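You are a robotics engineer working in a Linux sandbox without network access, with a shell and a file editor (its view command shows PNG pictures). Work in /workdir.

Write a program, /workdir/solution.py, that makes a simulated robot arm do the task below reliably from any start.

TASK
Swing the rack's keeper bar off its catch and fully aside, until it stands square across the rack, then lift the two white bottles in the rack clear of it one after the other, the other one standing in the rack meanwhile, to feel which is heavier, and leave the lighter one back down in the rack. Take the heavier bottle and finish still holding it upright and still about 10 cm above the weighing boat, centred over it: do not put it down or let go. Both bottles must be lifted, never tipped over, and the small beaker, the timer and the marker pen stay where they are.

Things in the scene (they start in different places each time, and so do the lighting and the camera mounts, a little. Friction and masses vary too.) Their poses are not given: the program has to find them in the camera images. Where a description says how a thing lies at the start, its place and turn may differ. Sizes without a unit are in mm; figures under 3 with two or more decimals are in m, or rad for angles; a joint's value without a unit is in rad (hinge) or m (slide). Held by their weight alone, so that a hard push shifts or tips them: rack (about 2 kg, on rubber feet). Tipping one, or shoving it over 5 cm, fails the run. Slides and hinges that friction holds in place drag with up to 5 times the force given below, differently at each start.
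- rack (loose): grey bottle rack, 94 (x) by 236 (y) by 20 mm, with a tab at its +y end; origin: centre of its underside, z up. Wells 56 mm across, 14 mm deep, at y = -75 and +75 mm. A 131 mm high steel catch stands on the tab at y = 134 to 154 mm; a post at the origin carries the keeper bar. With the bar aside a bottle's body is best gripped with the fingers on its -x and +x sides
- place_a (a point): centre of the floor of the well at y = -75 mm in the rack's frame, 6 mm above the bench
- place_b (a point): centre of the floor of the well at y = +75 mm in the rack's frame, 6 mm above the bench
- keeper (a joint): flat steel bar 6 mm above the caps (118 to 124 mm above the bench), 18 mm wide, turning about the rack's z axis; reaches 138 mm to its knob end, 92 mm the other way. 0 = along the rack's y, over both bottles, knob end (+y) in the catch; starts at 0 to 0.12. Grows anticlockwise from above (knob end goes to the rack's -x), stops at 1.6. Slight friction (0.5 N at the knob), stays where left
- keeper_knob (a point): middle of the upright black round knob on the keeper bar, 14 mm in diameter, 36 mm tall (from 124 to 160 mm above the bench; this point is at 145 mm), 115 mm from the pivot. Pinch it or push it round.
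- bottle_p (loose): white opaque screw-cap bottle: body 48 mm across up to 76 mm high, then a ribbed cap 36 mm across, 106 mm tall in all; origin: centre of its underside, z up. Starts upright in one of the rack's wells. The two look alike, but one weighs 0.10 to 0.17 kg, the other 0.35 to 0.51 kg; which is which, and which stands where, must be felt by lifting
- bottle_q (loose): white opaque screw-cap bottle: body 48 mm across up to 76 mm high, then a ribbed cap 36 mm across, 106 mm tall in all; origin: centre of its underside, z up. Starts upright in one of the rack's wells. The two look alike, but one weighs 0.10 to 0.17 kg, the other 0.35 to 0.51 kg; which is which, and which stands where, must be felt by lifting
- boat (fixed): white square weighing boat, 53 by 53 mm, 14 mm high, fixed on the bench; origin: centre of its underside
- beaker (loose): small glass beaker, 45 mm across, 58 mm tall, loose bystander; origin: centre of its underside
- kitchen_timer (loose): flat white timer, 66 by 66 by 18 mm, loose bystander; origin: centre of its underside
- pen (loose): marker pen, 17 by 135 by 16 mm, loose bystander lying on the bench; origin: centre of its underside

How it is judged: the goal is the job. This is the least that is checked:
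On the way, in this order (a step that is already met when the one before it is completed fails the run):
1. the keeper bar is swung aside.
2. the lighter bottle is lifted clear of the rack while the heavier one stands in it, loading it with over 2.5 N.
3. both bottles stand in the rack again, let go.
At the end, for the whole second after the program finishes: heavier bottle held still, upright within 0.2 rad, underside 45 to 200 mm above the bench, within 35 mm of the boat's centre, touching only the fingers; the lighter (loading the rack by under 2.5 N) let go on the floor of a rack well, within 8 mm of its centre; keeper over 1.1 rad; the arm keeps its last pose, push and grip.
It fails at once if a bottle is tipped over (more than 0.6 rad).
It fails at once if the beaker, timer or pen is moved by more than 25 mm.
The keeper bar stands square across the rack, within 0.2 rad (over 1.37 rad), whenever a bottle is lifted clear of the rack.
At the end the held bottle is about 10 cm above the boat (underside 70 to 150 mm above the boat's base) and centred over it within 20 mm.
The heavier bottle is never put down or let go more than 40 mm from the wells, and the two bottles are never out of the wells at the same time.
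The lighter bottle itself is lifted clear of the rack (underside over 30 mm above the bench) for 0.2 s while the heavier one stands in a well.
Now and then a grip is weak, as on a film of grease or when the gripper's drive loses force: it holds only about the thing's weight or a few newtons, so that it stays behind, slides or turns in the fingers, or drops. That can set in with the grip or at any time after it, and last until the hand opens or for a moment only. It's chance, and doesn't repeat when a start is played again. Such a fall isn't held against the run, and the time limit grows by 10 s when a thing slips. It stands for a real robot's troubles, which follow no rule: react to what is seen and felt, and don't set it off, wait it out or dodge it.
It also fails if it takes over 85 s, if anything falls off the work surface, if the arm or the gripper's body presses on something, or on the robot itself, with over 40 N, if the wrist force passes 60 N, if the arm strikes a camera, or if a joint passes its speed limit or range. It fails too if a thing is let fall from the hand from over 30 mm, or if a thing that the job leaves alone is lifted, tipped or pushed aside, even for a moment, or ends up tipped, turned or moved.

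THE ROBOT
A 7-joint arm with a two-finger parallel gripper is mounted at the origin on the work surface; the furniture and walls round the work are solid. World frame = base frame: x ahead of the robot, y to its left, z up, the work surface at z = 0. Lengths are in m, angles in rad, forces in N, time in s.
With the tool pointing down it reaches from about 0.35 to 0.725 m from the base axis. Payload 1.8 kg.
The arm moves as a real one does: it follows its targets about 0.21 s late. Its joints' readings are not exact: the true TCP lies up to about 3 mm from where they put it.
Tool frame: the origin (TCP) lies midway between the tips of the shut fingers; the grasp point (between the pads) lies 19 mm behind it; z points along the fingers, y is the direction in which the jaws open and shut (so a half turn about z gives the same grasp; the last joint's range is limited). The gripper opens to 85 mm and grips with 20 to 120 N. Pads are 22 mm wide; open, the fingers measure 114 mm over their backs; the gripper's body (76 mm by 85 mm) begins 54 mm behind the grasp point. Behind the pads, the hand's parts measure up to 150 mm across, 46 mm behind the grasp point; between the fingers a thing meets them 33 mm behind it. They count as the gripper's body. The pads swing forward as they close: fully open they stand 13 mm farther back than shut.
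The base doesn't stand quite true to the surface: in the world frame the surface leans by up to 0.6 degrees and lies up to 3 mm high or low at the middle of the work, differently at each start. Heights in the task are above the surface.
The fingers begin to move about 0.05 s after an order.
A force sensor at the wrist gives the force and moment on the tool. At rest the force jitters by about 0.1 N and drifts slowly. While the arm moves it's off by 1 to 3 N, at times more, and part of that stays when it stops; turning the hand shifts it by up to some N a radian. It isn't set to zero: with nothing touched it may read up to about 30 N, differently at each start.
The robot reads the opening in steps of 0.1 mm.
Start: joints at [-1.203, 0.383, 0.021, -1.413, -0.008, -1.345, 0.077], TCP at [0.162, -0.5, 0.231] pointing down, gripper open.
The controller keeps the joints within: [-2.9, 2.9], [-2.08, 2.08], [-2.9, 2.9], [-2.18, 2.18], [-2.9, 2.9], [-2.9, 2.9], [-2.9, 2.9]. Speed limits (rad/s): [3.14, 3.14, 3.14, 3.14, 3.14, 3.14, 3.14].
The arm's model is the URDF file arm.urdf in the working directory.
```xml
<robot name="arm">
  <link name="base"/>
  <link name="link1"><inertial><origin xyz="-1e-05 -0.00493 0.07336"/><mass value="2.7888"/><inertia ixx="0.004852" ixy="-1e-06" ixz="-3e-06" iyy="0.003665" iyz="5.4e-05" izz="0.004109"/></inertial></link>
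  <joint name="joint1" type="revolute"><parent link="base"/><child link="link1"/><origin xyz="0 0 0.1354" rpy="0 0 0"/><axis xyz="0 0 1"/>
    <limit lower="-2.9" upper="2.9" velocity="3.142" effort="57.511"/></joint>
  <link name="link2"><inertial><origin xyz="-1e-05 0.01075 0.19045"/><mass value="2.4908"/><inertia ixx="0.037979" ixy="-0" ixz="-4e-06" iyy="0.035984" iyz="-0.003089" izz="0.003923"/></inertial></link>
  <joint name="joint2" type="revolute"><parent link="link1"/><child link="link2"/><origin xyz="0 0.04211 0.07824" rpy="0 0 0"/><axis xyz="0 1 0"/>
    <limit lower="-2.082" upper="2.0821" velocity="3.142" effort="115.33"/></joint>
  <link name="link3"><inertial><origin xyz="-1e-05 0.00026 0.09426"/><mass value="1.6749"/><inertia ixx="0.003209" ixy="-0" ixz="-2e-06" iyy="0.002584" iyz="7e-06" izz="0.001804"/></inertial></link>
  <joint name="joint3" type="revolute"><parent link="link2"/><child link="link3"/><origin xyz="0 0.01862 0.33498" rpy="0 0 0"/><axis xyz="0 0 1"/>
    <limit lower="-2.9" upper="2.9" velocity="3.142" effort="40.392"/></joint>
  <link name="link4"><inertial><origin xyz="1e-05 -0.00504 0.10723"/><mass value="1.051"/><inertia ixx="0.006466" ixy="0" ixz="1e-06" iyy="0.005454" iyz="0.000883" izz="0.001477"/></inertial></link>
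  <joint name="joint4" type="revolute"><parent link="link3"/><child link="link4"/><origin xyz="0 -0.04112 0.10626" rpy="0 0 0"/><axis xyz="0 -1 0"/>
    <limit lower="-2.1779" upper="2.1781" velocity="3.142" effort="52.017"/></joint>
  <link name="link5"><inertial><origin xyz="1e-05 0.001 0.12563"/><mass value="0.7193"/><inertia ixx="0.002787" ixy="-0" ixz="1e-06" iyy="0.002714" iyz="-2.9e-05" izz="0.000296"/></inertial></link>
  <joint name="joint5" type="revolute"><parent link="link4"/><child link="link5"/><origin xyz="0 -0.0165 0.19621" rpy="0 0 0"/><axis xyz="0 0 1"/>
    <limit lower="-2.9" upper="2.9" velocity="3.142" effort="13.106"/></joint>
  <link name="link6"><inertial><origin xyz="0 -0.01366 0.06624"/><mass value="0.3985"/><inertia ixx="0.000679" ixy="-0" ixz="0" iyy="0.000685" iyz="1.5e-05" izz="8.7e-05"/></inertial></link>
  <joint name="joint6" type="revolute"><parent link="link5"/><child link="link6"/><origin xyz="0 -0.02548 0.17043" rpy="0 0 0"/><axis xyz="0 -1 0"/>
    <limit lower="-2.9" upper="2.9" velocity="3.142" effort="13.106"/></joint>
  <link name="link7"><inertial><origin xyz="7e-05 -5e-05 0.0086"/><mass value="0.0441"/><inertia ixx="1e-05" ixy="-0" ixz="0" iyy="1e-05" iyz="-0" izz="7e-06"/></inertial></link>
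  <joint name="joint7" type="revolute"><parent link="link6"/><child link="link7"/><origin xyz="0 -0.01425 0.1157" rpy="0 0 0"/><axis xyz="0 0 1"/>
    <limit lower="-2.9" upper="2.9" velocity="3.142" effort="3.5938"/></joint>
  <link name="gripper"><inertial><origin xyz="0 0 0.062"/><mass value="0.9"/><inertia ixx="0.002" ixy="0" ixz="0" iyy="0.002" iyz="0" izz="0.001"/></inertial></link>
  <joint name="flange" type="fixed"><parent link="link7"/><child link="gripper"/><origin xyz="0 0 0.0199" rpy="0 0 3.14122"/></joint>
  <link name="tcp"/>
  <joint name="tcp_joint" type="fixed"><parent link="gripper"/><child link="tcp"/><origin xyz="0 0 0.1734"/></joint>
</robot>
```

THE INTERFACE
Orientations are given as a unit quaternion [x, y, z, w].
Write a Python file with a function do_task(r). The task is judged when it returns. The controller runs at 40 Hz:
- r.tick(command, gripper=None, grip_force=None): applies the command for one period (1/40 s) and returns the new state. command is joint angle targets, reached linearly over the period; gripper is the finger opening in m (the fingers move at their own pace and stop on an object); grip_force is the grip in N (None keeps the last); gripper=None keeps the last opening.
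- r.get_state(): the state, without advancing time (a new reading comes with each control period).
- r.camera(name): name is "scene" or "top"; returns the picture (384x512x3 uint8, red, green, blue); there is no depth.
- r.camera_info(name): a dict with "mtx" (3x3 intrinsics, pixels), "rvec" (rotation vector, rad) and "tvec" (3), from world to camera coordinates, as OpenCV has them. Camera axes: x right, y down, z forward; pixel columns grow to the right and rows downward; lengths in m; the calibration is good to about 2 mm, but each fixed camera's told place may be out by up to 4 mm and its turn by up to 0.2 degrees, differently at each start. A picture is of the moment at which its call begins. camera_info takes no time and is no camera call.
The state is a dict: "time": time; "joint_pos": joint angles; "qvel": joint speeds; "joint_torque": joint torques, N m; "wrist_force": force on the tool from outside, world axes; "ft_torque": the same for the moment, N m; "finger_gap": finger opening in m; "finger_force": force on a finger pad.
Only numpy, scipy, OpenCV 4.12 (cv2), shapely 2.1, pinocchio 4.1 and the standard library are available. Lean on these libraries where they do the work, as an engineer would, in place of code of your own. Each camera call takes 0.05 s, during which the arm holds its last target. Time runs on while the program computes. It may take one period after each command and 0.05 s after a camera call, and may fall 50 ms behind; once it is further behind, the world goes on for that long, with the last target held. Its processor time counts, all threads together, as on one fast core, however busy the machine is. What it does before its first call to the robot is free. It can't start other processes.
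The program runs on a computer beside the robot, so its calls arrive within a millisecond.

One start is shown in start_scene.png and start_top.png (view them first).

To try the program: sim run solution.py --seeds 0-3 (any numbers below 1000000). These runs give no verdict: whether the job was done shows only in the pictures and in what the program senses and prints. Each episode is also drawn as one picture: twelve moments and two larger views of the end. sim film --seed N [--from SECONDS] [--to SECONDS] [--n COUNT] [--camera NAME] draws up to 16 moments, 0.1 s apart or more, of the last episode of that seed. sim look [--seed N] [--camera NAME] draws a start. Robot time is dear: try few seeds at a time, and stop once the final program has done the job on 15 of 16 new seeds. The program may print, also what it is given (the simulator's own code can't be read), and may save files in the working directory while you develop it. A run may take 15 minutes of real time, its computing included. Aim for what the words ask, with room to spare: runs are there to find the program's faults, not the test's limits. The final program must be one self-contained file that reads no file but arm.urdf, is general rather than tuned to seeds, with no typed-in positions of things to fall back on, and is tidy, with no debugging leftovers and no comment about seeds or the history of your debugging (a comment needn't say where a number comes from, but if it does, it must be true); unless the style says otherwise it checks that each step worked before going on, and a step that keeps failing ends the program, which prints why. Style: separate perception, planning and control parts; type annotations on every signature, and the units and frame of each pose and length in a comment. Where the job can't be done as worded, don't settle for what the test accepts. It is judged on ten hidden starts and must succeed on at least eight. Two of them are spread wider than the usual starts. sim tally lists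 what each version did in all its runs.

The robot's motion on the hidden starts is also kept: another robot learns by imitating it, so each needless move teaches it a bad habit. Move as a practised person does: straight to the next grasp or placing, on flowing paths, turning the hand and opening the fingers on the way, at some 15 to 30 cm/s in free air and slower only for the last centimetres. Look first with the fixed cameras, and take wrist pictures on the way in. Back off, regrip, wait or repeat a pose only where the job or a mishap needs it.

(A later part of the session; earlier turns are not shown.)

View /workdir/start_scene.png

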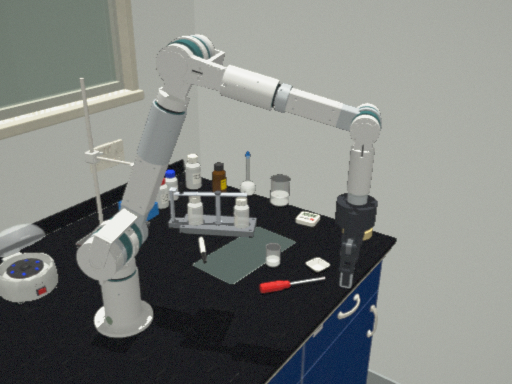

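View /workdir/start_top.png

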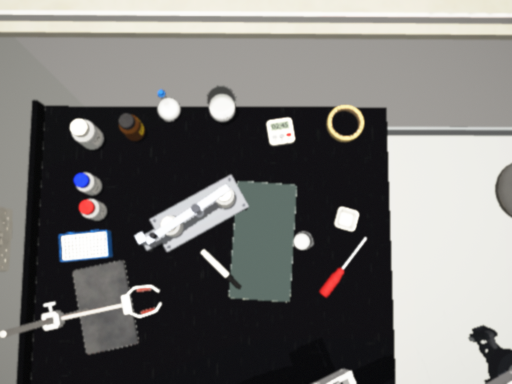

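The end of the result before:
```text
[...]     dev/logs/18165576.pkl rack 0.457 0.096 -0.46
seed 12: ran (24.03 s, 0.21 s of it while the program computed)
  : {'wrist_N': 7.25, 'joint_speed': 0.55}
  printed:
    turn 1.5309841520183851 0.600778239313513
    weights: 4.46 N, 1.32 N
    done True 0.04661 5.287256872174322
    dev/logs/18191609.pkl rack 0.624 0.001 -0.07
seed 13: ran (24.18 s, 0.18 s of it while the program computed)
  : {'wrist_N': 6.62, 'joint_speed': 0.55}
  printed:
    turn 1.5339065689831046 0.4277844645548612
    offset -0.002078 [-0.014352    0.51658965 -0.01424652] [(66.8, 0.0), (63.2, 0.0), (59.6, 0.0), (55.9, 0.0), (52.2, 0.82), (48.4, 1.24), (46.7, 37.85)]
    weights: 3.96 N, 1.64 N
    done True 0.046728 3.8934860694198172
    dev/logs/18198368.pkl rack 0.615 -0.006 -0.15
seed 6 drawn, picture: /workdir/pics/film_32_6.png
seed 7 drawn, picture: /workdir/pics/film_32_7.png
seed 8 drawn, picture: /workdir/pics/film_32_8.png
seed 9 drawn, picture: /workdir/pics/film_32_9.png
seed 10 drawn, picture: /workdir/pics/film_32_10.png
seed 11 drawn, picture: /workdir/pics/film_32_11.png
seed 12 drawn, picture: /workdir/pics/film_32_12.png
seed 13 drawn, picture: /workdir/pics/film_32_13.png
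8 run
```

```bash
cd /workdir; cat > dev/slip.py <<'E'
import pickle,sys,numpy as np
for f in sys.argv[1:]:
    log,yaw=pickle.load(open('dev/logs/%s.pkl'%f,'rb')); print(f)
    F0=np.mean([l['wrist_force'][2] for l in log[:4]])
    k=next((i for i,l in enumerate(log) if l['g']==0 and l['finger_gap']<.044 and l['tag']!='swing_keeper'),None)
    if k is None: continue
    for l in log[k-36:k-12:2]+log[k-12:k+14]+log[k+14:k+60:3]:
        print(' %.2f %-8s z %.1f cmd %.1f Fz %5.1f gap %.2f g %.0f ff %.1f'%(l['time'],l['tag'],l['tcp'][2]*1e3,l['cmd'][2]*1e3,l['wrist_force'][2]-F0,l['finger_gap']*1e3,l['g']*1e3,l['finger_force']))
E
python dev/slip.py 18155199 18167810 18187809
```

```text
18155199
 13.62 grasp    z 59.0 cmd 58.0 Fz  -0.0 gap 75.99 g 0 ff 0.0
 13.67 grasp    z 58.7 cmd 58.0 Fz   0.0 gap 70.33 g 0 ff 0.0
 13.72 grasp    z 58.5 cmd 58.0 Fz  -0.1 gap 63.25 g 0 ff 0.0
 13.77 grasp    z 58.4 cmd 58.0 Fz   0.3 gap 55.93 g 0 ff 0.0
 13.82 grasp    z 58.3 cmd 58.0 Fz   2.4 gap 48.38 g 0 ff 1.3
 13.87 grasp    z 58.5 cmd 58.0 Fz   8.6 gap 46.85 g 0 ff 39.4
 13.92 lift     z 58.5 cmd 58.0 Fz   5.3 gap 46.85 g 0 ff 39.0
 13.97 lift     z 58.5 cmd 58.1 Fz   4.3 gap 46.85 g 0 ff 38.9
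 14.02 lift     z 58.5 cmd 58.5 Fz   3.4 gap 46.85 g 0 ff 38.9
 14.07 lift     z 58.5 cmd 59.7 Fz   2.8 gap 46.85 g 0 ff 37.8
 14.12 lift     z 58.2 cmd 61.9 Fz   1.1 gap 47.44 g 0 ff 16.2
 14.17 lift     z 58.2 cmd 65.5 Fz   1.0 gap 47.55 g 0 ff 13.6
 14.22 lift     z 58.2 cmd 70.5 Fz   0.9 gap 47.55 g 0 ff 13.6
 14.24 lift     z 58.2 cmd 73.5 Fz   0.6 gap 47.55 g 0 ff 13.6
 14.27 lift     z 58.2 cmd 76.8 Fz  -0.2 gap 47.55 g 0 ff 13.3
 14.29 lift     z 58.5 cmd 80.4 Fz  -1.3 gap 47.55 g 0 ff 13.0
 14.32 lift     z 59.3 cmd 84.3 Fz  -1.8 gap 47.55 g 0 ff 12.7
 14.34 lift     z 60.8 cmd 88.3 Fz  -1.5 gap 47.55 g 0 ff 12.0
 14.37 lift     z 62.9 cmd 92.4 Fz  -0.9 gap 47.55 g 0 ff 11.1
 14.39 lift     z 65.6 cmd 96.4 Fz  -1.2 gap 47.55 g 0 ff 10.0
 14.42 lift     z 68.7 cmd 100.1 Fz  -1.9 gap 47.55 g 0 ff 8.5
 14.44 lift     z 72.2 cmd 103.5 Fz  -1.7 gap 47.55 g 0 ff 6.8
 14.47 lift     z 75.9 cmd 106.3 Fz  -1.0 gap 47.32 g 0 ff 6.8
 14.49 lift     z 79.8 cmd 108.6 Fz   0.3 gap 46.73 g 0 ff 8.4
 14.52 lift     z 83.7 cmd 110.3 Fz   0.8 gap 43.31 g 0 ff 0.0
 14.54 lift     z 87.6 cmd 83.7 Fz   0.4 gap 39.41 g 0 ff 0.0
 14.57 set_down z 91.5 cmd 83.7 Fz   0.7 gap 35.52 g 0 ff 2.9
 14.59 set_down z 94.5 cmd 83.7 Fz   0.9 gap 35.05 g 0 ff 16.5
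 14.62 set_down z 96.2 cmd 83.7 Fz   1.5 gap 35.05 g 0 ff 15.2
 14.64 set_down z 96.3 cmd 83.7 Fz   3.2 gap 35.05 g 0 ff 15.3
 14.67 set_down z 95.6 cmd 96.3 Fz   2.1 gap 35.05 g 0 ff 15.9
 14.69 set_down z 94.9 cmd 96.3 Fz   1.5 gap 35.05 g 76 ff 16.5
 14.72 set_down z 94.4 cmd 96.3 Fz   1.4 gap 35.05 g 76 ff 16.8
 14.74 set_down z 94.1 cmd 96.3 Fz  -0.2 gap 37.41 g 76 ff 0.0
 14.77 set_down z 94.1 cmd 96.3 Fz  -0.4 gap 40.95 g 76 ff 0.0
 14.79 set_down z 94.3 cmd 96.3 Fz   0.6 gap 44.60 g 76 ff 0.0
 14.82 set_down z 94.5 cmd 96.3 Fz   0.6 gap 48.26 g 76 ff 0.0
 14.84 set_down z 94.3 cmd 96.3 Fz   0.3 gap 51.92 g 76 ff 0.0
 14.87 set_down z 94.1 cmd 96.3 Fz   0.1 gap 55.70 g 76 ff 0.0
 14.94 grasp    z 94.5 cmd 96.3 Fz   0.2 gap 66.55 g 76 ff 0.0
 15.02 grasp    z 94.8 cmd 95.3 Fz   0.2 gap 75.52 g 76 ff 0.0
 15.09 grasp    z 95.3 cmd 91.2 Fz   0.3 gap 75.99 g 76 ff 0.0
 15.17 grasp    z 95.3 cmd 83.5 Fz  -0.2 gap 75.99 g 76 ff 0.0
 15.24 grasp    z 94.4 cmd 74.6 Fz   0.7 gap 75.99 g 76 ff 0.0
 15.32 grasp    z 89.4 cmd 67.2 Fz   0.6 gap 75.99 g 76 ff 0.0
 15.39 grasp    z 81.4 cmd 61.9 Fz  -0.4 gap 75.99 g 76 ff 0.0
 15.47 grasp    z 73.6 cmd 58.9 Fz  -0.8 gap 75.99 g 76 ff 0.0
 15.54 grasp    z 67.2 cmd 58.1 Fz  -0.5 gap 75.99 g 76 ff 0.0
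 15.62 grasp    z 62.8 cmd 58.0 Fz  -0.5 gap 75.99 g 76 ff 0.0
 15.69 grasp    z 60.4 cmd 58.0 Fz   0.2 gap 75.99 g 76 ff 0.0
 15.77 grasp    z 59.3 cmd 58.0 Fz  -0.3 gap 75.99 g 76 ff 0.0
 15.84 grasp    z 58.7 cmd 58.0 Fz  -0.4 gap 73.63 g 0 ff 0.0
 15.92 grasp    z 58.4 cmd 58.0 Fz  -0.2 gap 63.25 g 0 ff 0.0
 15.99 grasp    z 58.3 cmd 58.0 Fz  -0.3 gap 52.16 g 0 ff 0.0
18167810
 13.51 grasp    z 59.2 cmd 58.0 Fz  -0.1 gap 75.99 g 0 ff 0.0
 13.56 grasp    z 58.8 cmd 58.0 Fz   0.1 gap 73.63 g 0 ff 0.0
 13.61 grasp    z 58.6 cmd 58.0 Fz   0.1 gap 66.79 g 0 ff 0.0
 13.66 grasp    z 58.5 cmd 58.0 Fz   0.3 gap 59.59 g 0 ff 0.0
 13.71 grasp    z 58.3 cmd 58.0 Fz   0.0 gap 52.16 g 0 ff 0.0
 13.76 grasp    z 58.6 cmd 58.0 Fz  -0.4 gap 46.73 g 0 ff 37.4
 13.81 grasp    z 58.6 cmd 58.0 Fz   1.6 gap 46.73 g 0 ff 37.5
 13.86 lift     z 58.6 cmd 58.0 Fz   1.8 gap 46.73 g 0 ff 37.6
 13.91 lift     z 58.6 cmd 58.2 Fz   2.4 gap 46.73 g 0 ff 37.7
 13.96 lift     z 58.6 cmd 59.0 Fz   2.5 gap 46.73 g 0 ff 37.7
 14.01 lift     z 58.6 cmd 60.7 Fz   2.5 gap 46.73 g 0 ff 37.7
 14.06 lift     z 58.5 cmd 63.6 Fz   2.7 gap 46.73 g 0 ff 37.7
 14.11 lift     z 58.5 cmd 67.8 Fz   2.8 gap 46.73 g 0 ff 37.7
 14.13 lift     z 58.6 cmd 70.5 Fz   3.0 gap 46.73 g 0 ff 37.7
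 14.16 lift     z 58.5 cmd 73.5 Fz   2.4 gap 46.73 g 0 ff 37.7
 14.18 lift     z 58.6 cmd 76.8 Fz   0.7 gap 46.73 g 0 ff 37.5
 14.21 lift     z 58.7 cmd 80.4 Fz  -1.5 gap 46.73 g 0 ff 37.2
 14.23 lift     z 59.0 cmd 84.3 Fz  -3.5 gap 46.73 g 0 ff 36.8
 14.26 lift     z 59.8 cmd 88.3 Fz  -3.9 gap 46.73 g 0 ff 36.3
 14.28 lift     z 61.5 cmd 92.4 Fz  -3.5 gap 46.73 g 0 ff 36.3
 14.31 lift     z 64.0 cmd 96.4 Fz  -3.7 gap 46.49 g 0 ff 36.3
 14.33 lift     z 67.2 cmd 100.1 Fz  -2.3 gap 46.37 g 0 ff 36.2
 14.36 lift     z 70.8 cmd 103.5 Fz  -2.8 gap 46.02 g 0 ff 36.2
 14.38 lift     z 74.6 cmd 106.3 Fz  -2.8 gap 45.55 g 0 ff 36.0
 14.41 lift     z 78.6 cmd 108.6 Fz  -1.6 gap 43.54 g 0 ff 0.0
 14.43 lift     z 83.0 cmd 78.6 Fz  -0.8 gap 39.65 g 0 ff 0.0
 14.46 set_down z 87.4 cmd 78.6 Fz   1.7 gap 35.75 g 0 ff 0.6
 14.48 set_down z 91.0 cmd 78.6 Fz  -0.2 gap 34.46 g 0 ff 34.8
 14.51 set_down z 92.9 cmd 78.6 Fz   0.6 gap 34.34 g 0 ff 35.0
 14.53 set_down z 93.0 cmd 78.7 Fz   4.2 gap 34.34 g 0 ff 35.4
 14.56 set_down z 92.5 cmd 78.8 Fz   3.8 gap 34.34 g 0 ff 36.1
 14.58 set_down z 91.8 cmd 92.5 Fz   3.8 gap 34.34 g 0 ff 37.1
 14.61 set_down z 90.8 cmd 92.5 Fz   3.9 gap 34.34 g 76 ff 38.5
 14.63 set_down z 89.9 cmd 92.5 Fz   2.9 gap 34.34 g 76 ff 40.0
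 14.66 set_down z 89.3 cmd 92.5 Fz  -0.9 gap 36.82 g 76 ff 0.0
 14.68 set_down z 89.1 cmd 92.5 Fz  -1.1 gap 40.24 g 76 ff 0.0
 14.71 set_down z 89.5 cmd 92.5 Fz  -0.0 gap 43.90 g 76 ff 0.0
 14.73 set_down z 89.6 cmd 92.5 Fz   0.6 gap 47.55 g 76 ff 0.0
 14.76 set_down z 89.5 cmd 92.5 Fz  -0.2 gap 51.21 g 76 ff 0.0
 14.83 grasp    z 90.2 cmd 92.5 Fz  -0.8 gap 62.30 g 76 ff 0.0
 14.91 grasp    z 91.3 cmd 92.1 Fz  -0.7 gap 72.81 g 76 ff 0.0
 14.98 grasp    z 91.7 cmd 89.4 Fz  -0.2 gap 75.99 g 76 ff 0.0
 15.06 grasp    z 92.0 cmd 83.1 Fz   0.3 gap 75.99 g 76 ff 0.0
 15.13 grasp    z 91.1 cmd 75.0 Fz   0.5 gap 75.99 g 76 ff 0.0
 15.21 grasp    z 87.7 cmd 67.6 Fz  -0.3 gap 75.99 g 76 ff 0.0
 15.28 grasp    z 80.9 cmd 62.1 Fz  -0.6 gap 75.99 g 76 ff 0.0
 15.36 grasp    z 73.5 cmd 59.0 Fz  -0.6 gap 75.99 g 76 ff 0.0
 15.43 grasp    z 67.2 cmd 58.1 Fz  -0.4 gap 75.99 g 76 ff 0.0
 15.51 grasp    z 62.8 cmd 58.0 Fz   0.5 gap 75.99 g 76 ff 0.0
 15.58 grasp    z 60.4 cmd 58.0 Fz  -0.1 gap 75.99 g 76 ff 0.0
 15.66 grasp    z 59.3 cmd 58.0 Fz  -0.1 gap 75.99 g 76 ff 0.0
 15.73 grasp    z 58.7 cmd 58.0 Fz  -0.4 gap 75.99 g 0 ff 0.0
 15.81 grasp    z 58.5 cmd 58.0 Fz   0.0 gap 66.79 g 0 ff 0.0
 15.88 grasp    z 58.3 cmd 58.0 Fz   0.1 gap 55.93 g 0 ff 0.0
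18187809
 7.71 grasp    z 59.0 cmd 58.0 Fz  -0.2 gap 75.99 g 0 ff 0.0
 7.76 grasp    z 58.7 cmd 58.0 Fz  -0.3 gap 70.33 g 0 ff 0.0
 7.81 grasp    z 58.5 cmd 58.0 Fz  -0.4 gap 63.25 g 0 ff 0.0
 7.86 grasp    z 58.4 cmd 58.0 Fz  -0.3 gap 55.93 g 0 ff 0.0
 7.91 grasp    z 58.4 cmd 58.0 Fz  -0.2 gap 48.38 g 0 ff 0.3
 7.96 grasp    z 58.7 cmd 58.0 Fz   6.0 gap 46.85 g 0 ff 38.6
 8.01 lift     z 58.7 cmd 58.0 Fz   4.7 gap 46.85 g 0 ff 38.4
 8.06 lift     z 58.7 cmd 58.1 Fz   4.5 gap 46.85 g 0 ff 38.4
 8.11 lift     z 58.6 cmd 58.5 Fz   4.4 gap 46.85 g 0 ff 38.3
 8.16 lift     z 58.6 cmd 59.7 Fz   4.3 gap 46.85 g 0 ff 38.4
 8.21 lift     z 58.7 cmd 61.9 Fz   4.0 gap 46.85 g 0 ff 38.4
 8.26 lift     z 58.7 cmd 65.5 Fz   4.1 gap 46.85 g 0 ff 38.4
 8.31 lift     z 58.6 cmd 70.5 Fz   4.3 gap 46.85 g 0 ff 38.4
 8.33 lift     z 58.6 cmd 73.5 Fz   3.6 gap 46.85 g 0 ff 38.3
 8.36 lift     z 58.7 cmd 76.8 Fz   1.3 gap 46.85 g 0 ff 38.0
 8.38 lift     z 58.7 cmd 80.4 Fz  -2.2 gap 47.08 g 0 ff 29.4
 8.41 lift     z 59.1 cmd 84.3 Fz  -3.3 gap 47.08 g 0 ff 26.2
 8.43 lift     z 60.0 cmd 88.3 Fz  -2.9 gap 47.20 g 0 ff 24.1
 8.46 lift     z 62.0 cmd 92.4 Fz  -3.8 gap 47.08 g 0 ff 22.4
 8.48 lift     z 64.7 cmd 96.4 Fz  -2.3 gap 47.08 g 0 ff 20.0
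 8.51 lift     z 67.9 cmd 100.1 Fz  -2.6 gap 47.08 g 0 ff 17.3
 8.53 lift     z 71.4 cmd 103.5 Fz  -2.2 gap 47.08 g 0 ff 14.0
 8.56 lift     z 75.3 cmd 106.3 Fz  -1.8 gap 47.08 g 0 ff 10.0
 8.58 lift     z 79.3 cmd 108.6 Fz  -0.3 gap 46.61 g 0 ff 8.5
 8.61 lift     z 83.4 cmd 110.3 Fz   1.6 gap 42.83 g 0 ff 0.0
 8.63 lift     z 87.5 cmd 83.4 Fz   1.1 gap 38.94 g 0 ff 0.0
 8.66 set_down z 91.3 cmd 83.4 Fz   0.2 gap 35.05 g 0 ff 14.2
 8.68 set_down z 94.5 cmd 83.4 Fz  -1.1 gap 34.81 g 0 ff 22.6
 8.71 set_down z 96.1 cmd 83.4 Fz   0.4 gap 34.69 g 0 ff 22.2
 8.73 set_down z 96.2 cmd 83.4 Fz   3.7 gap 34.69 g 0 ff 22.8
 8.76 set_down z 95.6 cmd 83.6 Fz   2.0 gap 34.69 g 0 ff 23.4
 8.78 set_down z 94.9 cmd 95.6 Fz   1.4 gap 34.69 g 0 ff 24.1
 8.81 set_down z 94.3 cmd 95.6 Fz   1.7 gap 34.69 g 76 ff 24.8
 8.83 set_down z 93.6 cmd 95.6 Fz   1.3 gap 34.69 g 76 ff 25.5
 8.86 set_down z 93.1 cmd 95.6 Fz  -1.5 gap 37.17 g 76 ff 0.0
 8.88 set_down z 93.0 cmd 95.6 Fz  -1.3 gap 40.59 g 76 ff 0.0
 8.91 set_down z 93.5 cmd 95.6 Fz  -0.2 gap 44.25 g 76 ff 0.0
 8.93 set_down z 93.7 cmd 95.6 Fz   0.6 gap 47.91 g 76 ff 0.0
 8.96 set_down z 93.5 cmd 95.6 Fz   0.1 gap 51.68 g 76 ff 0.0
 9.03 grasp    z 93.6 cmd 95.6 Fz   0.5 gap 62.66 g 76 ff 0.0
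 9.11 grasp    z 94.4 cmd 95.2 Fz  -0.2 gap 73.16 g 76 ff 0.0
 9.18 grasp    z 95.0 cmd 92.3 Fz  -0.3 gap 75.99 g 76 ff 0.0
 9.26 grasp    z 95.2 cmd 85.7 Fz  -0.2 gap 75.99 g 76 ff 0.0
 9.33 grasp    z 93.9 cmd 77.0 Fz  -0.9 gap 75.99 g 76 ff 0.0
 9.41 grasp    z 90.2 cmd 69.1 Fz   0.8 gap 75.99 g 76 ff 0.0
 9.48 grasp    z 83.1 cmd 63.2 Fz  -1.2 gap 75.99 g 76 ff 0.0
 9.56 grasp    z 75.2 cmd 59.5 Fz  -0.9 gap 75.99 g 76 ff 0.0
 9.63 grasp    z 68.5 cmd 58.2 Fz  -0.4 gap 75.99 g 76 ff 0.0
 9.71 grasp    z 63.7 cmd 58.0 Fz  -0.4 gap 75.99 g 76 ff 0.0
 9.78 grasp    z 60.9 cmd 58.0 Fz  -0.2 gap 75.99 g 76 ff 0.0
 9.86 grasp    z 59.5 cmd 58.0 Fz  -0.1 gap 75.99 g 76 ff 0.0
 9.93 grasp    z 58.8 cmd 58.0 Fz  -0.0 gap 75.99 g 0 ff 0.0
 10.01 grasp    z 58.5 cmd 58.0 Fz  -0.0 gap 66.79 g 0 ff 0.0
 10.08 grasp    z 58.3 cmd 58.0 Fz  -0.0 gap 55.93 g 0 ff 0.0
```

```bash
cd /workdir; python - <<'E'
import pickle,glob,numpy as np,itertools
for f in sorted(glob.glob('dev/logs/*.pkl')):
    log,_=pickle.load(open(f,'rb')); out=[]
    for k,g in itertools.groupby(log,lambda l:l['g']==0 and l['tag'] in('lift','set_down','run')):
        g=list(g)
        if k:
            gp=np.array([l['finger_gap'] for l in g])*1e3; ff=np.array([l['finger_force'] for l in g])
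            out.append('[%.2f %+.2f %+.2f ff %.0f-%.0f]'%(gp[0],gp.min()-gp[0],gp.max()-gp[0],ff.min(),ff.max()))
    p=np.array([l['tcp'][:3] for l in log[-12:]]); v=np.linalg.norm(np.diff(p,axis=0),axis=1)*40e3
    print(f[-12:],*out,'end v',np.round(v[[0,4,8,10]]))
E
cat > dev/fault_drop.py <<'E'
_S={}
def _fault(s,tag,arm,g,f):
    if tag in('run','carry') and 'done' not in _S:
        j=s.job; p=arm.pose(); d=np.hypot(p[0]-j.boat.x,p[1]-j.boat.y); _S.setdefault('d0',d); _S.setdefault('u',[.75,.5,.25,.04][int(j.rack.x*1e4)%4])
        if d<_S['u']*_S['d0'] or 'n' in _S:
            _S['n']=_S.get('n',0)+1
            if _S['n']==1: print('INJECT at',arm.states[-1]['time'],_S['u'])
            if _S['n']>4: _S['done']=1
            return 0.049,f
    return g,f
E
cat > dev/gof.sh <<'E'
cd /workdir; sed "/#FAULT/r dev/$2" dev/wrap.py | cat solution.py - > dev/x.py; sim run dev/x.py --seeds $1 | sed 's/np.float64//g; s/peaks (.*limit)//'
E
cp solution.py dev/v1.py; sed -i 's/^        print("done", ok.*/&; arm.halt(); arm.opening=0.076; arm.wait(0.5); self.look_again(); arm.robot.camera("scene")/' solution.py; sh dev/gof.sh 14-19 fault_drop.py | grep -v offset; cp dev/v1.py solution.py
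```

```text
18079430.pkl [46.73 +0.00 +0.00 ff 38-39] [46.73 +0.00 +0.00 ff 38-38] [46.73 +0.00 +0.00 ff 37-38] end v [12.  3.  5.  3.]
18081091.pkl [46.96 -0.12 +0.00 ff 37-38] [46.85 +0.00 +0.00 ff 37-38] [46.85 +0.00 +0.00 ff 37-38] end v [74. 42. 63. 26.]
18141268.pkl [46.85 +0.00 +0.00 ff 37-38] [46.85 +0.00 +0.00 ff 37-37] [46.85 +0.00 +0.00 ff 37-38] end v [12.  3. 15. 14.]
18141609.pkl [46.85 -0.12 +0.00 ff 36-37] [46.73 +0.00 +0.00 ff 38-39] end v [13.  4.  6.  6.]
18155199.pkl [46.85 +0.00 +0.00 ff 37-38] [46.85 -11.80 +0.71 ff 0-39] [46.85 +0.00 +0.00 ff 37-38] end v [25.  6. 13.  3.]
18165576.pkl [46.61 +0.00 +0.00 ff 37-37] [46.61 +0.00 +0.00 ff 36-37] end v [21.  6.  4.  4.]
18167810.pkl [46.73 +0.00 +0.00 ff 37-38] [46.73 -12.39 +0.00 ff 0-38] [46.73 -0.12 +0.00 ff 36-38] end v [12.  8.  7.  4.]
18187809.pkl [46.85 -12.15 +0.35 ff 0-38] [46.85 +0.00 +0.00 ff 37-38] [46.85 +0.00 +0.00 ff 37-38] [46.85 +0.00 +0.00 ff 38-39] end v [23. 20. 23. 12.]
18191609.pkl [46.85 +0.00 +0.00 ff 37-38] [46.85 +0.00 +0.00 ff 37-38] [46.85 -0.24 +0.00 ff 36-39] end v [4. 5. 2. 1.]
18198368.pkl [46.73 +0.00 +0.00 ff 37-38] [46.73 +0.00 +0.00 ff 38-39] [46.73 +0.00 +0.00 ff 37-38] end v [10.  5.  3.  3.]
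seed 14: ran (21.85 s, 0.28 s of it while the program computed)
  : {'wrist_N': 7.19, 'joint_speed': 0.57}
  printed:
    turn 1.52904499344908 0.40093778050504625
    weights: 1.45 N, 4.53 N
    INJECT at 16.8167 0.04
    done False 0.04307 0.7833543036205386
    dev/logs/18355956.pkl rack 0.555 0.103 0.10
seed 15: ran (20.85 s, 0.25 s of it while the program computed)
  : {'wrist_N': 6.26, 'joint_speed': 0.5}
  printed:
    turn 1.5290862637258515 0.9399169741664082
    weights: 1.35 N, 4.19 N
    INJECT at 16.1083 0.5
    done False 0.04307 2.1691498194397463
    dev/logs/18355368.pkl rack 0.548 0.021 -0.64
seed 16: ran (26.57 s, 0.28 s of it while the program computed)
  : {'wrist_N': 6.36, 'joint_speed': 0.62}
  printed:
    turn 1.529293144823508 0.6060813507065177
    weights: 3.35 N, 1.41 N
    INJECT at 21.925 0.25
    done False 0.04307 1.5267148134325972
    dev/logs/18361908.pkl rack 0.477 0.091 0.12
seed 17: ran (21.56 s, 0.23 s of it while the program computed)
  : {'wrist_N': 6.21, 'joint_speed': 0.56}
  printed:
    turn 1.532527449726919 0.5914387805387378
    weights: 1.47 N, 4.27 N
    INJECT at 16.625 0.04
    done False 0.04307 0.8698087961020855
    dev/logs/18359132.pkl rack 0.544 0.044 -0.05
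seed 18: ran (21.27 s, 0.29 s of it while the program computed)
  : {'wrist_N': 5.91, 'joint_speed': 0.56}
  printed:
    turn 1.5323900452867885 1.3070773403160274
    weights: 1.43 N, 4.15 N
    INJECT at 16.5333 0.5
    done False 0.04307 1.6246310718146209
    dev/logs/18383379.pkl rack 0.534 0.120 0.06
seed 19: ran (24.42 s, 0.32 s of it while the program computed)
  : {'wrist_N': 10.18, 'joint_speed': 0.54}
  printed:
    turn 1.5341974725684326 0.4081931000109762
    the bottle slipped; taking it again
    weights: 0.92 N, 4.68 N
    INJECT at 19.4333 0.25
    done False 0.04307 1.4304602436654266
    dev/logs/18406899.pkl rack 0.618 0.105 -0.06
seed 14 drawn, picture: /workdir/pics/film_38_14.png
seed 15 drawn, picture: /workdir/pics/film_38_15.png
seed 16 drawn, picture: /workdir/pics/film_38_16.png
seed 17 drawn, picture: /workdir/pics/film_38_17.png
seed 18 drawn, picture: /workdir/pics/film_38_18.png
seed 19 drawn, picture: /workdir/pics/film_38_19.png
6 run
```

```bash
cd /workdir; python - <<'E'
import pickle,cv2,numpy as np
ims=[]
for f in '18355956 18355368 18361908 18359132 18383379 18406899'.split():
    p=pickle.load(open('dev/logs/%s.pklp'%f,'rb'))
    ims.append(np.vstack([cv2.resize(p[1][1][70:330,130:440,::-1],None,fx=2,fy=2),cv2.resize(p[2][1][140:320,130:440,::-1],None,fx=2,fy=2)]))
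cv2.imwrite('pics/a.png',np.vstack([np.hstack(ims[:3]),np.hstack(ims[3:])]))
E
python dev/slip.py 18406899 | sed -n 8,45p
```

View /workdir/pics/a.png

```text
 8.61 lift     z 58.5 cmd 58.0 Fz   3.8 gap 46.85 g 0 ff 38.5
 8.66 lift     z 58.6 cmd 58.1 Fz   3.7 gap 46.85 g 0 ff 38.2
 8.71 lift     z 58.5 cmd 58.5 Fz   2.4 gap 46.85 g 0 ff 38.3
 8.76 lift     z 58.5 cmd 59.7 Fz   2.2 gap 46.85 g 0 ff 38.3
 8.81 lift     z 58.2 cmd 61.9 Fz   0.4 gap 47.67 g 0 ff 9.0
 8.86 lift     z 58.2 cmd 65.5 Fz  -0.5 gap 47.79 g 0 ff 5.6
 8.91 lift     z 58.2 cmd 70.5 Fz  -0.8 gap 47.79 g 0 ff 4.8
 8.93 lift     z 58.2 cmd 73.5 Fz  -0.7 gap 47.79 g 0 ff 4.7
 8.96 lift     z 58.2 cmd 76.8 Fz  -0.9 gap 47.79 g 0 ff 4.6
 8.98 lift     z 58.4 cmd 80.4 Fz  -1.2 gap 47.79 g 0 ff 4.6
 9.01 lift     z 58.8 cmd 84.3 Fz  -1.8 gap 47.79 g 0 ff 4.5
 9.03 lift     z 60.0 cmd 88.3 Fz  -1.8 gap 47.79 g 0 ff 4.3
 9.06 lift     z 62.0 cmd 92.4 Fz  -1.6 gap 47.79 g 0 ff 4.0
 9.08 lift     z 64.8 cmd 96.4 Fz  -2.0 gap 47.79 g 0 ff 3.5
 9.11 lift     z 68.0 cmd 100.1 Fz  -1.3 gap 47.79 g 0 ff 3.0
 9.13 lift     z 71.6 cmd 103.5 Fz  -0.8 gap 47.79 g 0 ff 2.3
 9.16 lift     z 75.4 cmd 106.3 Fz  -0.7 gap 47.67 g 0 ff 2.1
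 9.18 lift     z 79.3 cmd 108.6 Fz  -0.5 gap 47.32 g 0 ff 2.2
 9.21 lift     z 83.4 cmd 110.3 Fz   0.6 gap 43.78 g 0 ff 0.0
 9.23 lift     z 87.4 cmd 83.4 Fz   0.7 gap 39.88 g 0 ff 0.0
 9.26 set_down z 91.2 cmd 83.4 Fz  -0.0 gap 35.99 g 0 ff 0.1
 9.28 set_down z 94.5 cmd 83.4 Fz   0.2 gap 34.22 g 0 ff 38.5
 9.31 set_down z 96.3 cmd 83.4 Fz   1.2 gap 34.22 g 0 ff 37.4
 9.33 set_down z 96.5 cmd 83.5 Fz   0.6 gap 34.22 g 0 ff 37.5
 9.36 set_down z 95.5 cmd 83.6 Fz  -0.8 gap 34.22 g 0 ff 37.5
 9.38 set_down z 94.3 cmd 83.8 Fz  -0.1 gap 34.22 g 0 ff 38.1
 9.41 set_down z 94.3 cmd 84.0 Fz   0.5 gap 34.22 g 0 ff 37.6
 9.43 set_down z 94.3 cmd 84.3 Fz   6.7 gap 34.22 g 0 ff 38.2
 9.46 set_down z 94.2 cmd 94.3 Fz   8.8 gap 34.22 g 0 ff 38.4
 9.48 set_down z 94.1 cmd 94.3 Fz  11.1 gap 34.22 g 76 ff 38.6
 9.51 set_down z 94.1 cmd 94.3 Fz  11.8 gap 34.22 g 76 ff 38.6
 9.53 set_down z 93.5 cmd 94.3 Fz   1.2 gap 36.70 g 76 ff 0.0
 9.56 set_down z 92.2 cmd 94.3 Fz  -1.0 gap 40.24 g 76 ff 0.0
 9.63 set_down z 92.6 cmd 94.3 Fz  -0.2 gap 51.21 g 76 ff 0.0
 9.71 grasp    z 93.3 cmd 94.3 Fz   0.0 gap 62.19 g 76 ff 0.0
 9.78 grasp    z 94.1 cmd 93.9 Fz   0.3 gap 72.81 g 76 ff 0.0
 9.86 grasp    z 94.3 cmd 91.1 Fz   0.6 gap 75.99 g 76 ff 0.0
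 9.93 grasp    z 93.7 cmd 84.6 Fz  -0.2 gap 75.99 g 76 ff 0.0
```

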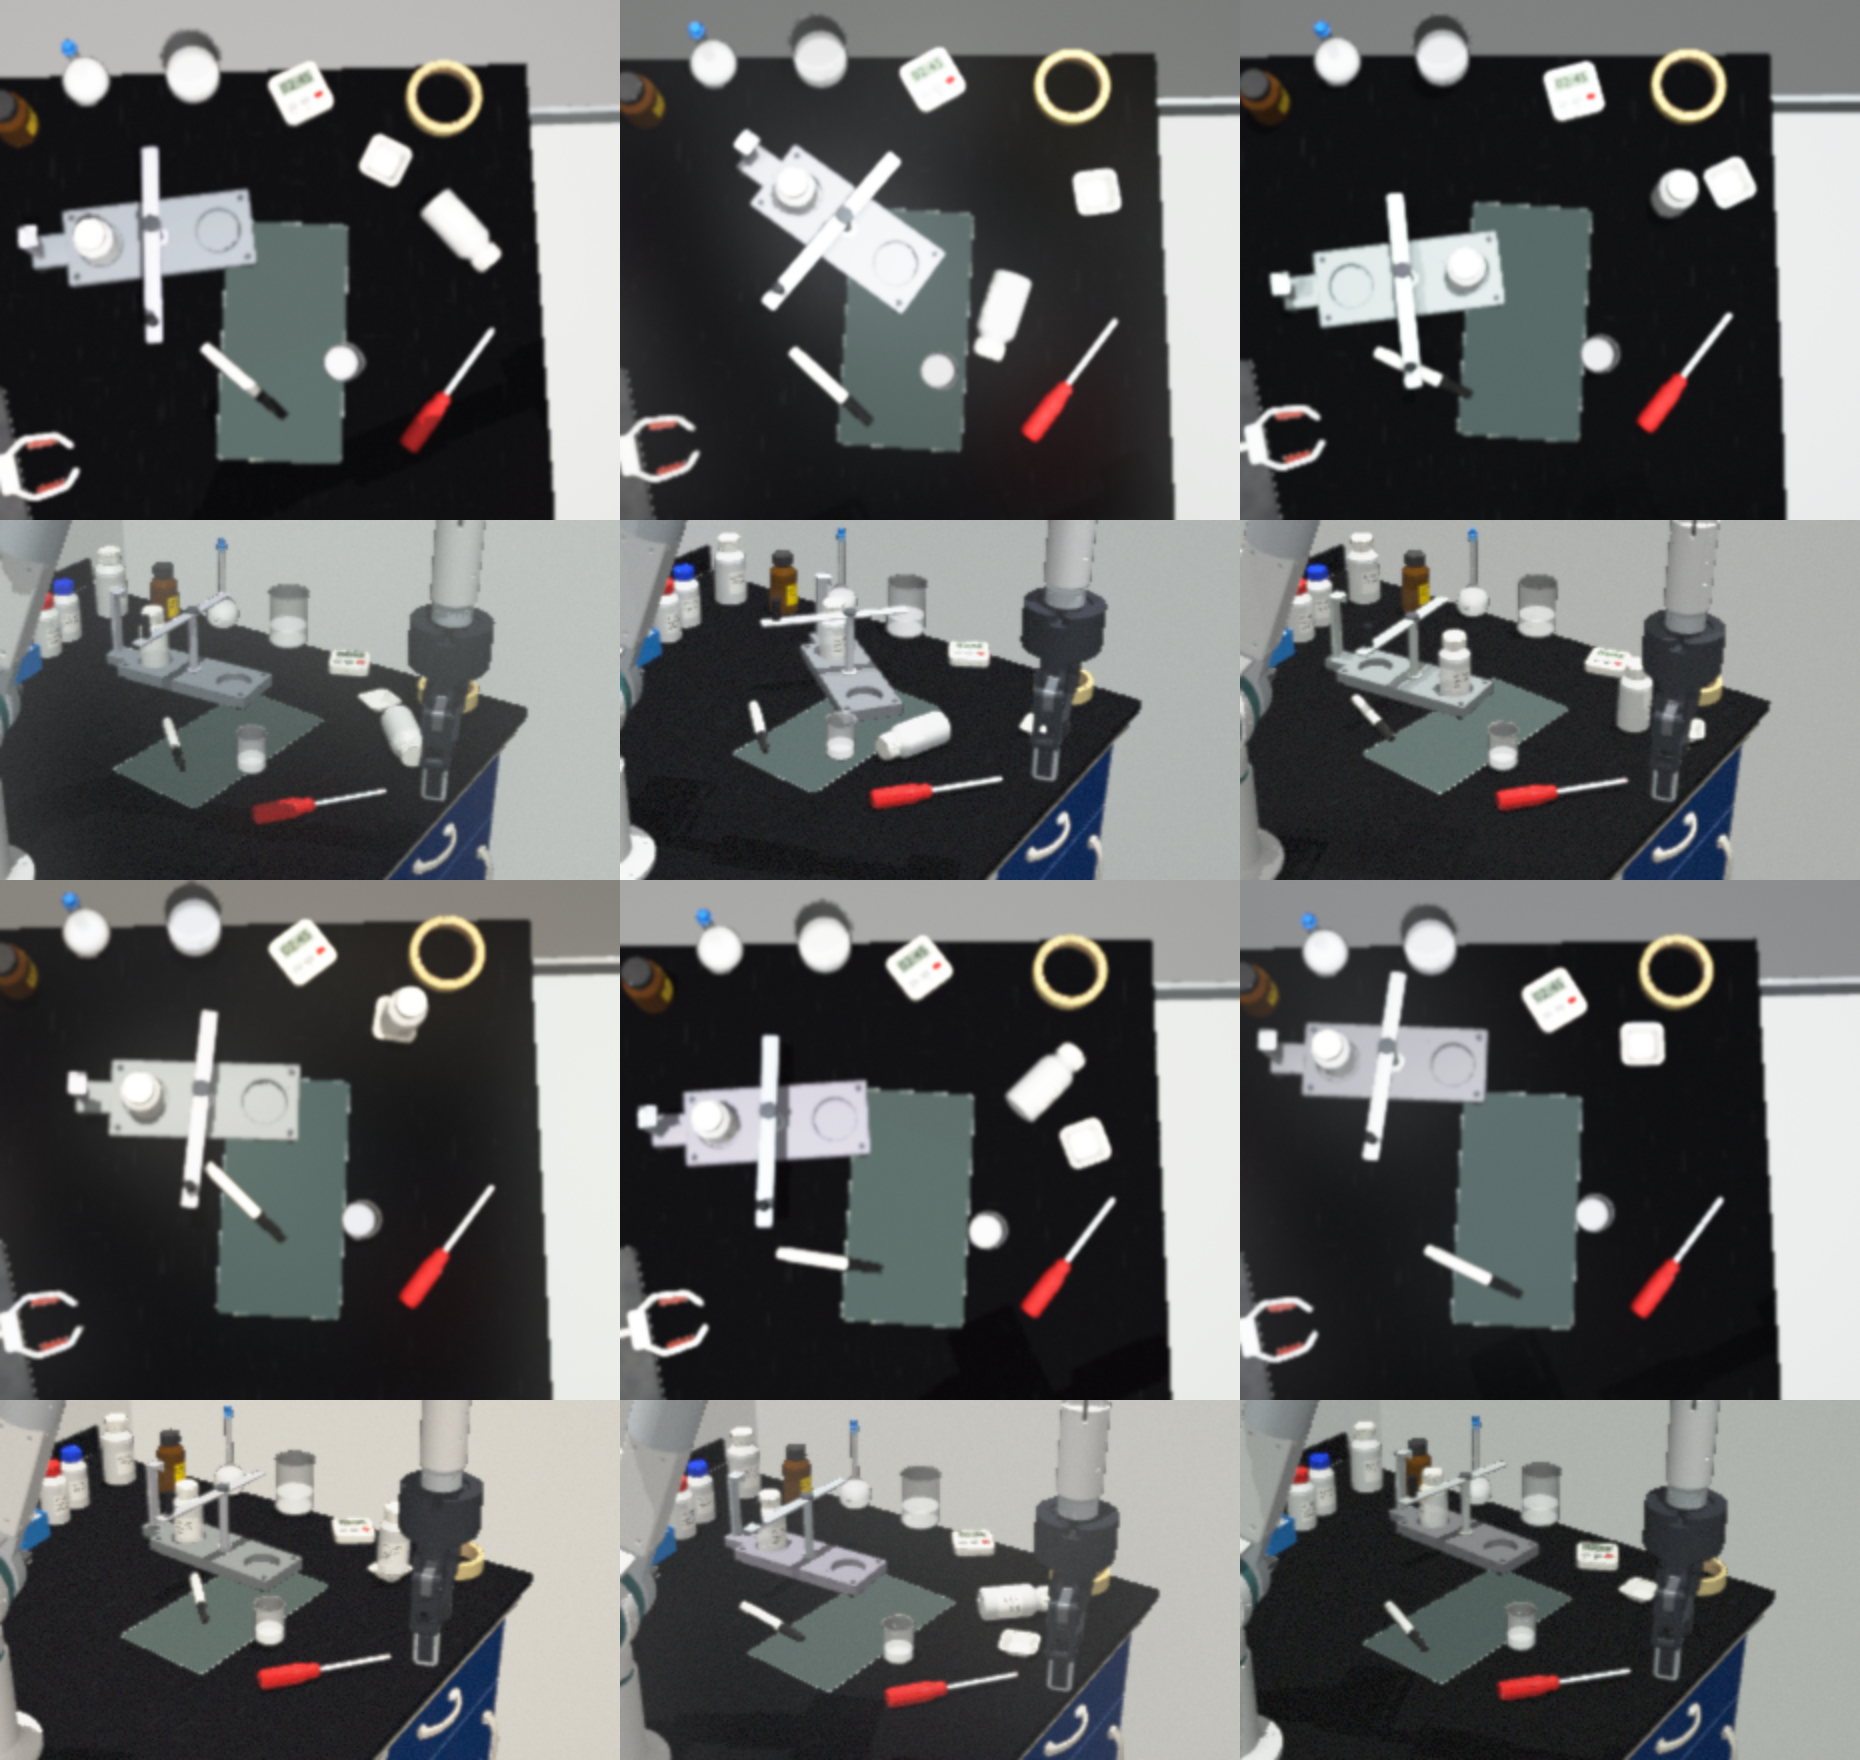

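```bash
cd /workdir; python - <<'E'
import pickle,glob,numpy as np,solution as S
np.set_printoptions(precision=2,suppress=True,linewidth=200,sign=' ')
for f in '18355956 18355368 18361908 18359132 18383379 18406899'.split():
    p=pickle.load(open('dev/logs/%s.pklp'%f,'rb')); v0,v1=(S.View(*p[i][1:]) for i in (0,1)); a,b=S.find_rack(v0),S.find_rack(v1)
    print(np.array([a.x-b.x,a.y-b.y,a.yaw-b.yaw])*1e3,S.find_keeper(v1,b))
for f in sorted(glob.glob('dev/logs/*.pkl')):
    log,yaw=pickle.load(open(f,'rb')); ex=np.array([np.cos(yaw),np.sin(yaw),0]); ey=np.array([-ex[1],ex[0],0]); print(f)
    for i,l in enumerate(log):
        if l['tag']=='grasp' and l['finger_gap']<.0475 and log[i-1]['finger_gap']>=.0475:
            b=log[i-9:i-4]; M0=np.mean([x['ft_torque'] for x in b],0); F0=np.mean([x['wrist_force'] for x in b],0); w=log[i-4:i+3]
            if max(x['finger_force'] for x in w[:3])>0:
              print('  gap',np.array([x['finger_gap']*1e3 for x in w[:4]]),'ff',np.array([x['finger_force'] for x in w[:4]]),'-M',np.array([-(x['ft_torque']-M0)@ey for x in w]),'dx',np.array([(x['tcp']-b[-1]['tcp'])[:3]@ex*1e3 for x in w]))
    sd=[l for l in log if l['tag']=='set_down' and l['g']==0]; M0=np.median([l['ft_torque'] for l in sd],0); print('  setdown maxM %.2f'%max(np.linalg.norm(l['ft_torque']-M0) for l in sd if l['tcp'][2]<.075))
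E
```

```text
[ 0.03  0.22  0.93] 1.48
[-0.02 -0.02  0.52] 1.5
[ 0.02 -0.03  0.39] 1.55
[ 0.07  0.09  0.43] 1.5
[ 0.03  0.02  0.09] 1.49
[-0.03  0.05  0.34] 1.48
dev/logs/18079430.pkl
  setdown maxM 0.03
dev/logs/18081091.pkl
  gap [ 59.59  55.93  52.16  48.38] ff [ 0.    0.    0.69  0.71] -M [-0.01 -0.03 -0.59 -0.39 -0.15 -0.15 -0.08] dx [-0.02 -0.8  -2.11 -2.18 -1.05 -1.11 -1.13]
  setdown maxM 0.03
dev/logs/18141268.pkl
  gap [ 59.59  55.93  52.16  48.38] ff [ 0.    0.    0.15  0.  ] -M [ 0.    0.   -0.03 -0.02 -0.19 -0.33 -0.  ] dx [-0.    0.02 -0.13 -0.13  0.11 -0.17  0.03]
  gap [ 59.59  55.93  52.16  48.38] ff [ 0.    0.    2.39  0.45] -M [ 0.01  0.    0.52  0.35  0.33 -0.06  0.08] dx [-0.04 -0.04  0.2   1.11  1.    0.88  0.84]
  setdown maxM 0.57
dev/logs/18141609.pkl
  gap [ 59.59  55.93  52.16  48.38] ff [ 0.    0.34  0.05  2.01] -M [ 0.01 -0.06 -0.1  -0.65 -0.62 -0.95 -0.57] dx [-0.02 -0.31 -0.36 -0.61 -0.89 -0.89 -0.94]
  setdown maxM 0.23
dev/logs/18155199.pkl
  setdown maxM 0.41
dev/logs/18165576.pkl
  gap [ 59.59  55.93  52.16  48.38] ff [ 0.    0.01  0.3   0.17] -M [ 0.    0.03  0.11  0.08  0.    0.04  0.03] dx [-0.02  0.22  0.63  0.82  0.96  0.89  0.92]
  gap [ 59.59  55.93  52.16  48.38] ff [ 0.    0.    0.55  0.  ] -M [ 0.   -0.    0.1   0.04 -0.17 -0.03 -0.06] dx [-0.01 -0.03 -0.03  1.58  1.76  1.74  1.75]
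  setdown maxM 0.28
dev/logs/18167810.pkl
  setdown maxM 0.38
dev/logs/18187809.pkl
  setdown maxM 0.62
dev/logs/18191609.pkl
  gap [ 59.59  55.93  52.16  48.38] ff [ 0.    0.    0.02  0.2 ] -M [ 0.01  0.01  0.01 -0.21  0.01 -0.2   0.05] dx [-0.06 -0.1  -0.12 -1.76 -1.37 -0.98 -1.07]
  gap [ 59.59  55.93  52.16  48.38] ff [ 0.  0.  0.  0.] -M [ 0.   -0.01  0.   -0.01  0.01 -0.17  0.02] dx [ 0.01 -0.02 -0.03 -0.98 -0.48  0.26  0.21]
  setdown maxM 0.66
dev/logs/18198368.pkl
  gap [ 59.59  55.93  52.16  48.38] ff [ 0.    0.    0.82  1.24] -M [-0.01 -0.   -0.51 -0.52 -0.18 -0.33 -0.02] dx [-0.05 -0.07 -0.53 -0.94 -0.25 -0.1  -0.16]
  setdown maxM 0.65
dev/logs/18355368.pkl
  gap [ 59.59  55.93  52.16  48.38] ff [ 0.    0.    0.    1.06] -M [-0.01 -0.01  0.02  0.25  0.04 -0.02  0.03] dx [-0.02 -0.05  0.28  0.76  0.97  0.76  0.72]
  gap [ 59.59  55.93  52.16  48.38] ff [ 0.    0.    0.17  1.04] -M [-0.   -0.01  0.07  0.24 -0.08  0.01  0.01] dx [-0.12 -0.22  0.26  1.63  1.96  1.77  1.79]
  setdown maxM 0.10
dev/logs/18355956.pkl
  setdown maxM 0.15
dev/logs/18359132.pkl
  gap [ 59.59  55.93  52.16  48.38] ff [ 0.    0.    2.02  0.41] -M [-0.01  0.    0.35  0.19  0.16 -0.13  0.05] dx [-0.03 -0.06 -0.    0.56  0.73  0.44  0.41]
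  setdown maxM 0.31
dev/logs/18361908.pkl
  setdown maxM 0.35
dev/logs/18383379.pkl
  gap [ 59.59  55.93  52.16  48.38] ff [ 0.    0.    0.71  0.02] -M [-0.    0.   -0.13 -0.01 -0.01 -0.08  0.02] dx [-0.05 -0.06 -0.3  -1.18 -0.94 -0.47 -0.49]
  setdown maxM 0.10
dev/logs/18406899.pkl
  gap [ 59.59  55.93  52.16  48.38] ff [ 0.    0.    2.88  1.11] -M [-0.   -0.01 -0.53 -0.41 -0.12 -0.14  0.01] dx [ 0.05  0.08 -0.07 -0.66  0.09  0.31  0.27]
  setdown maxM 0.07
```

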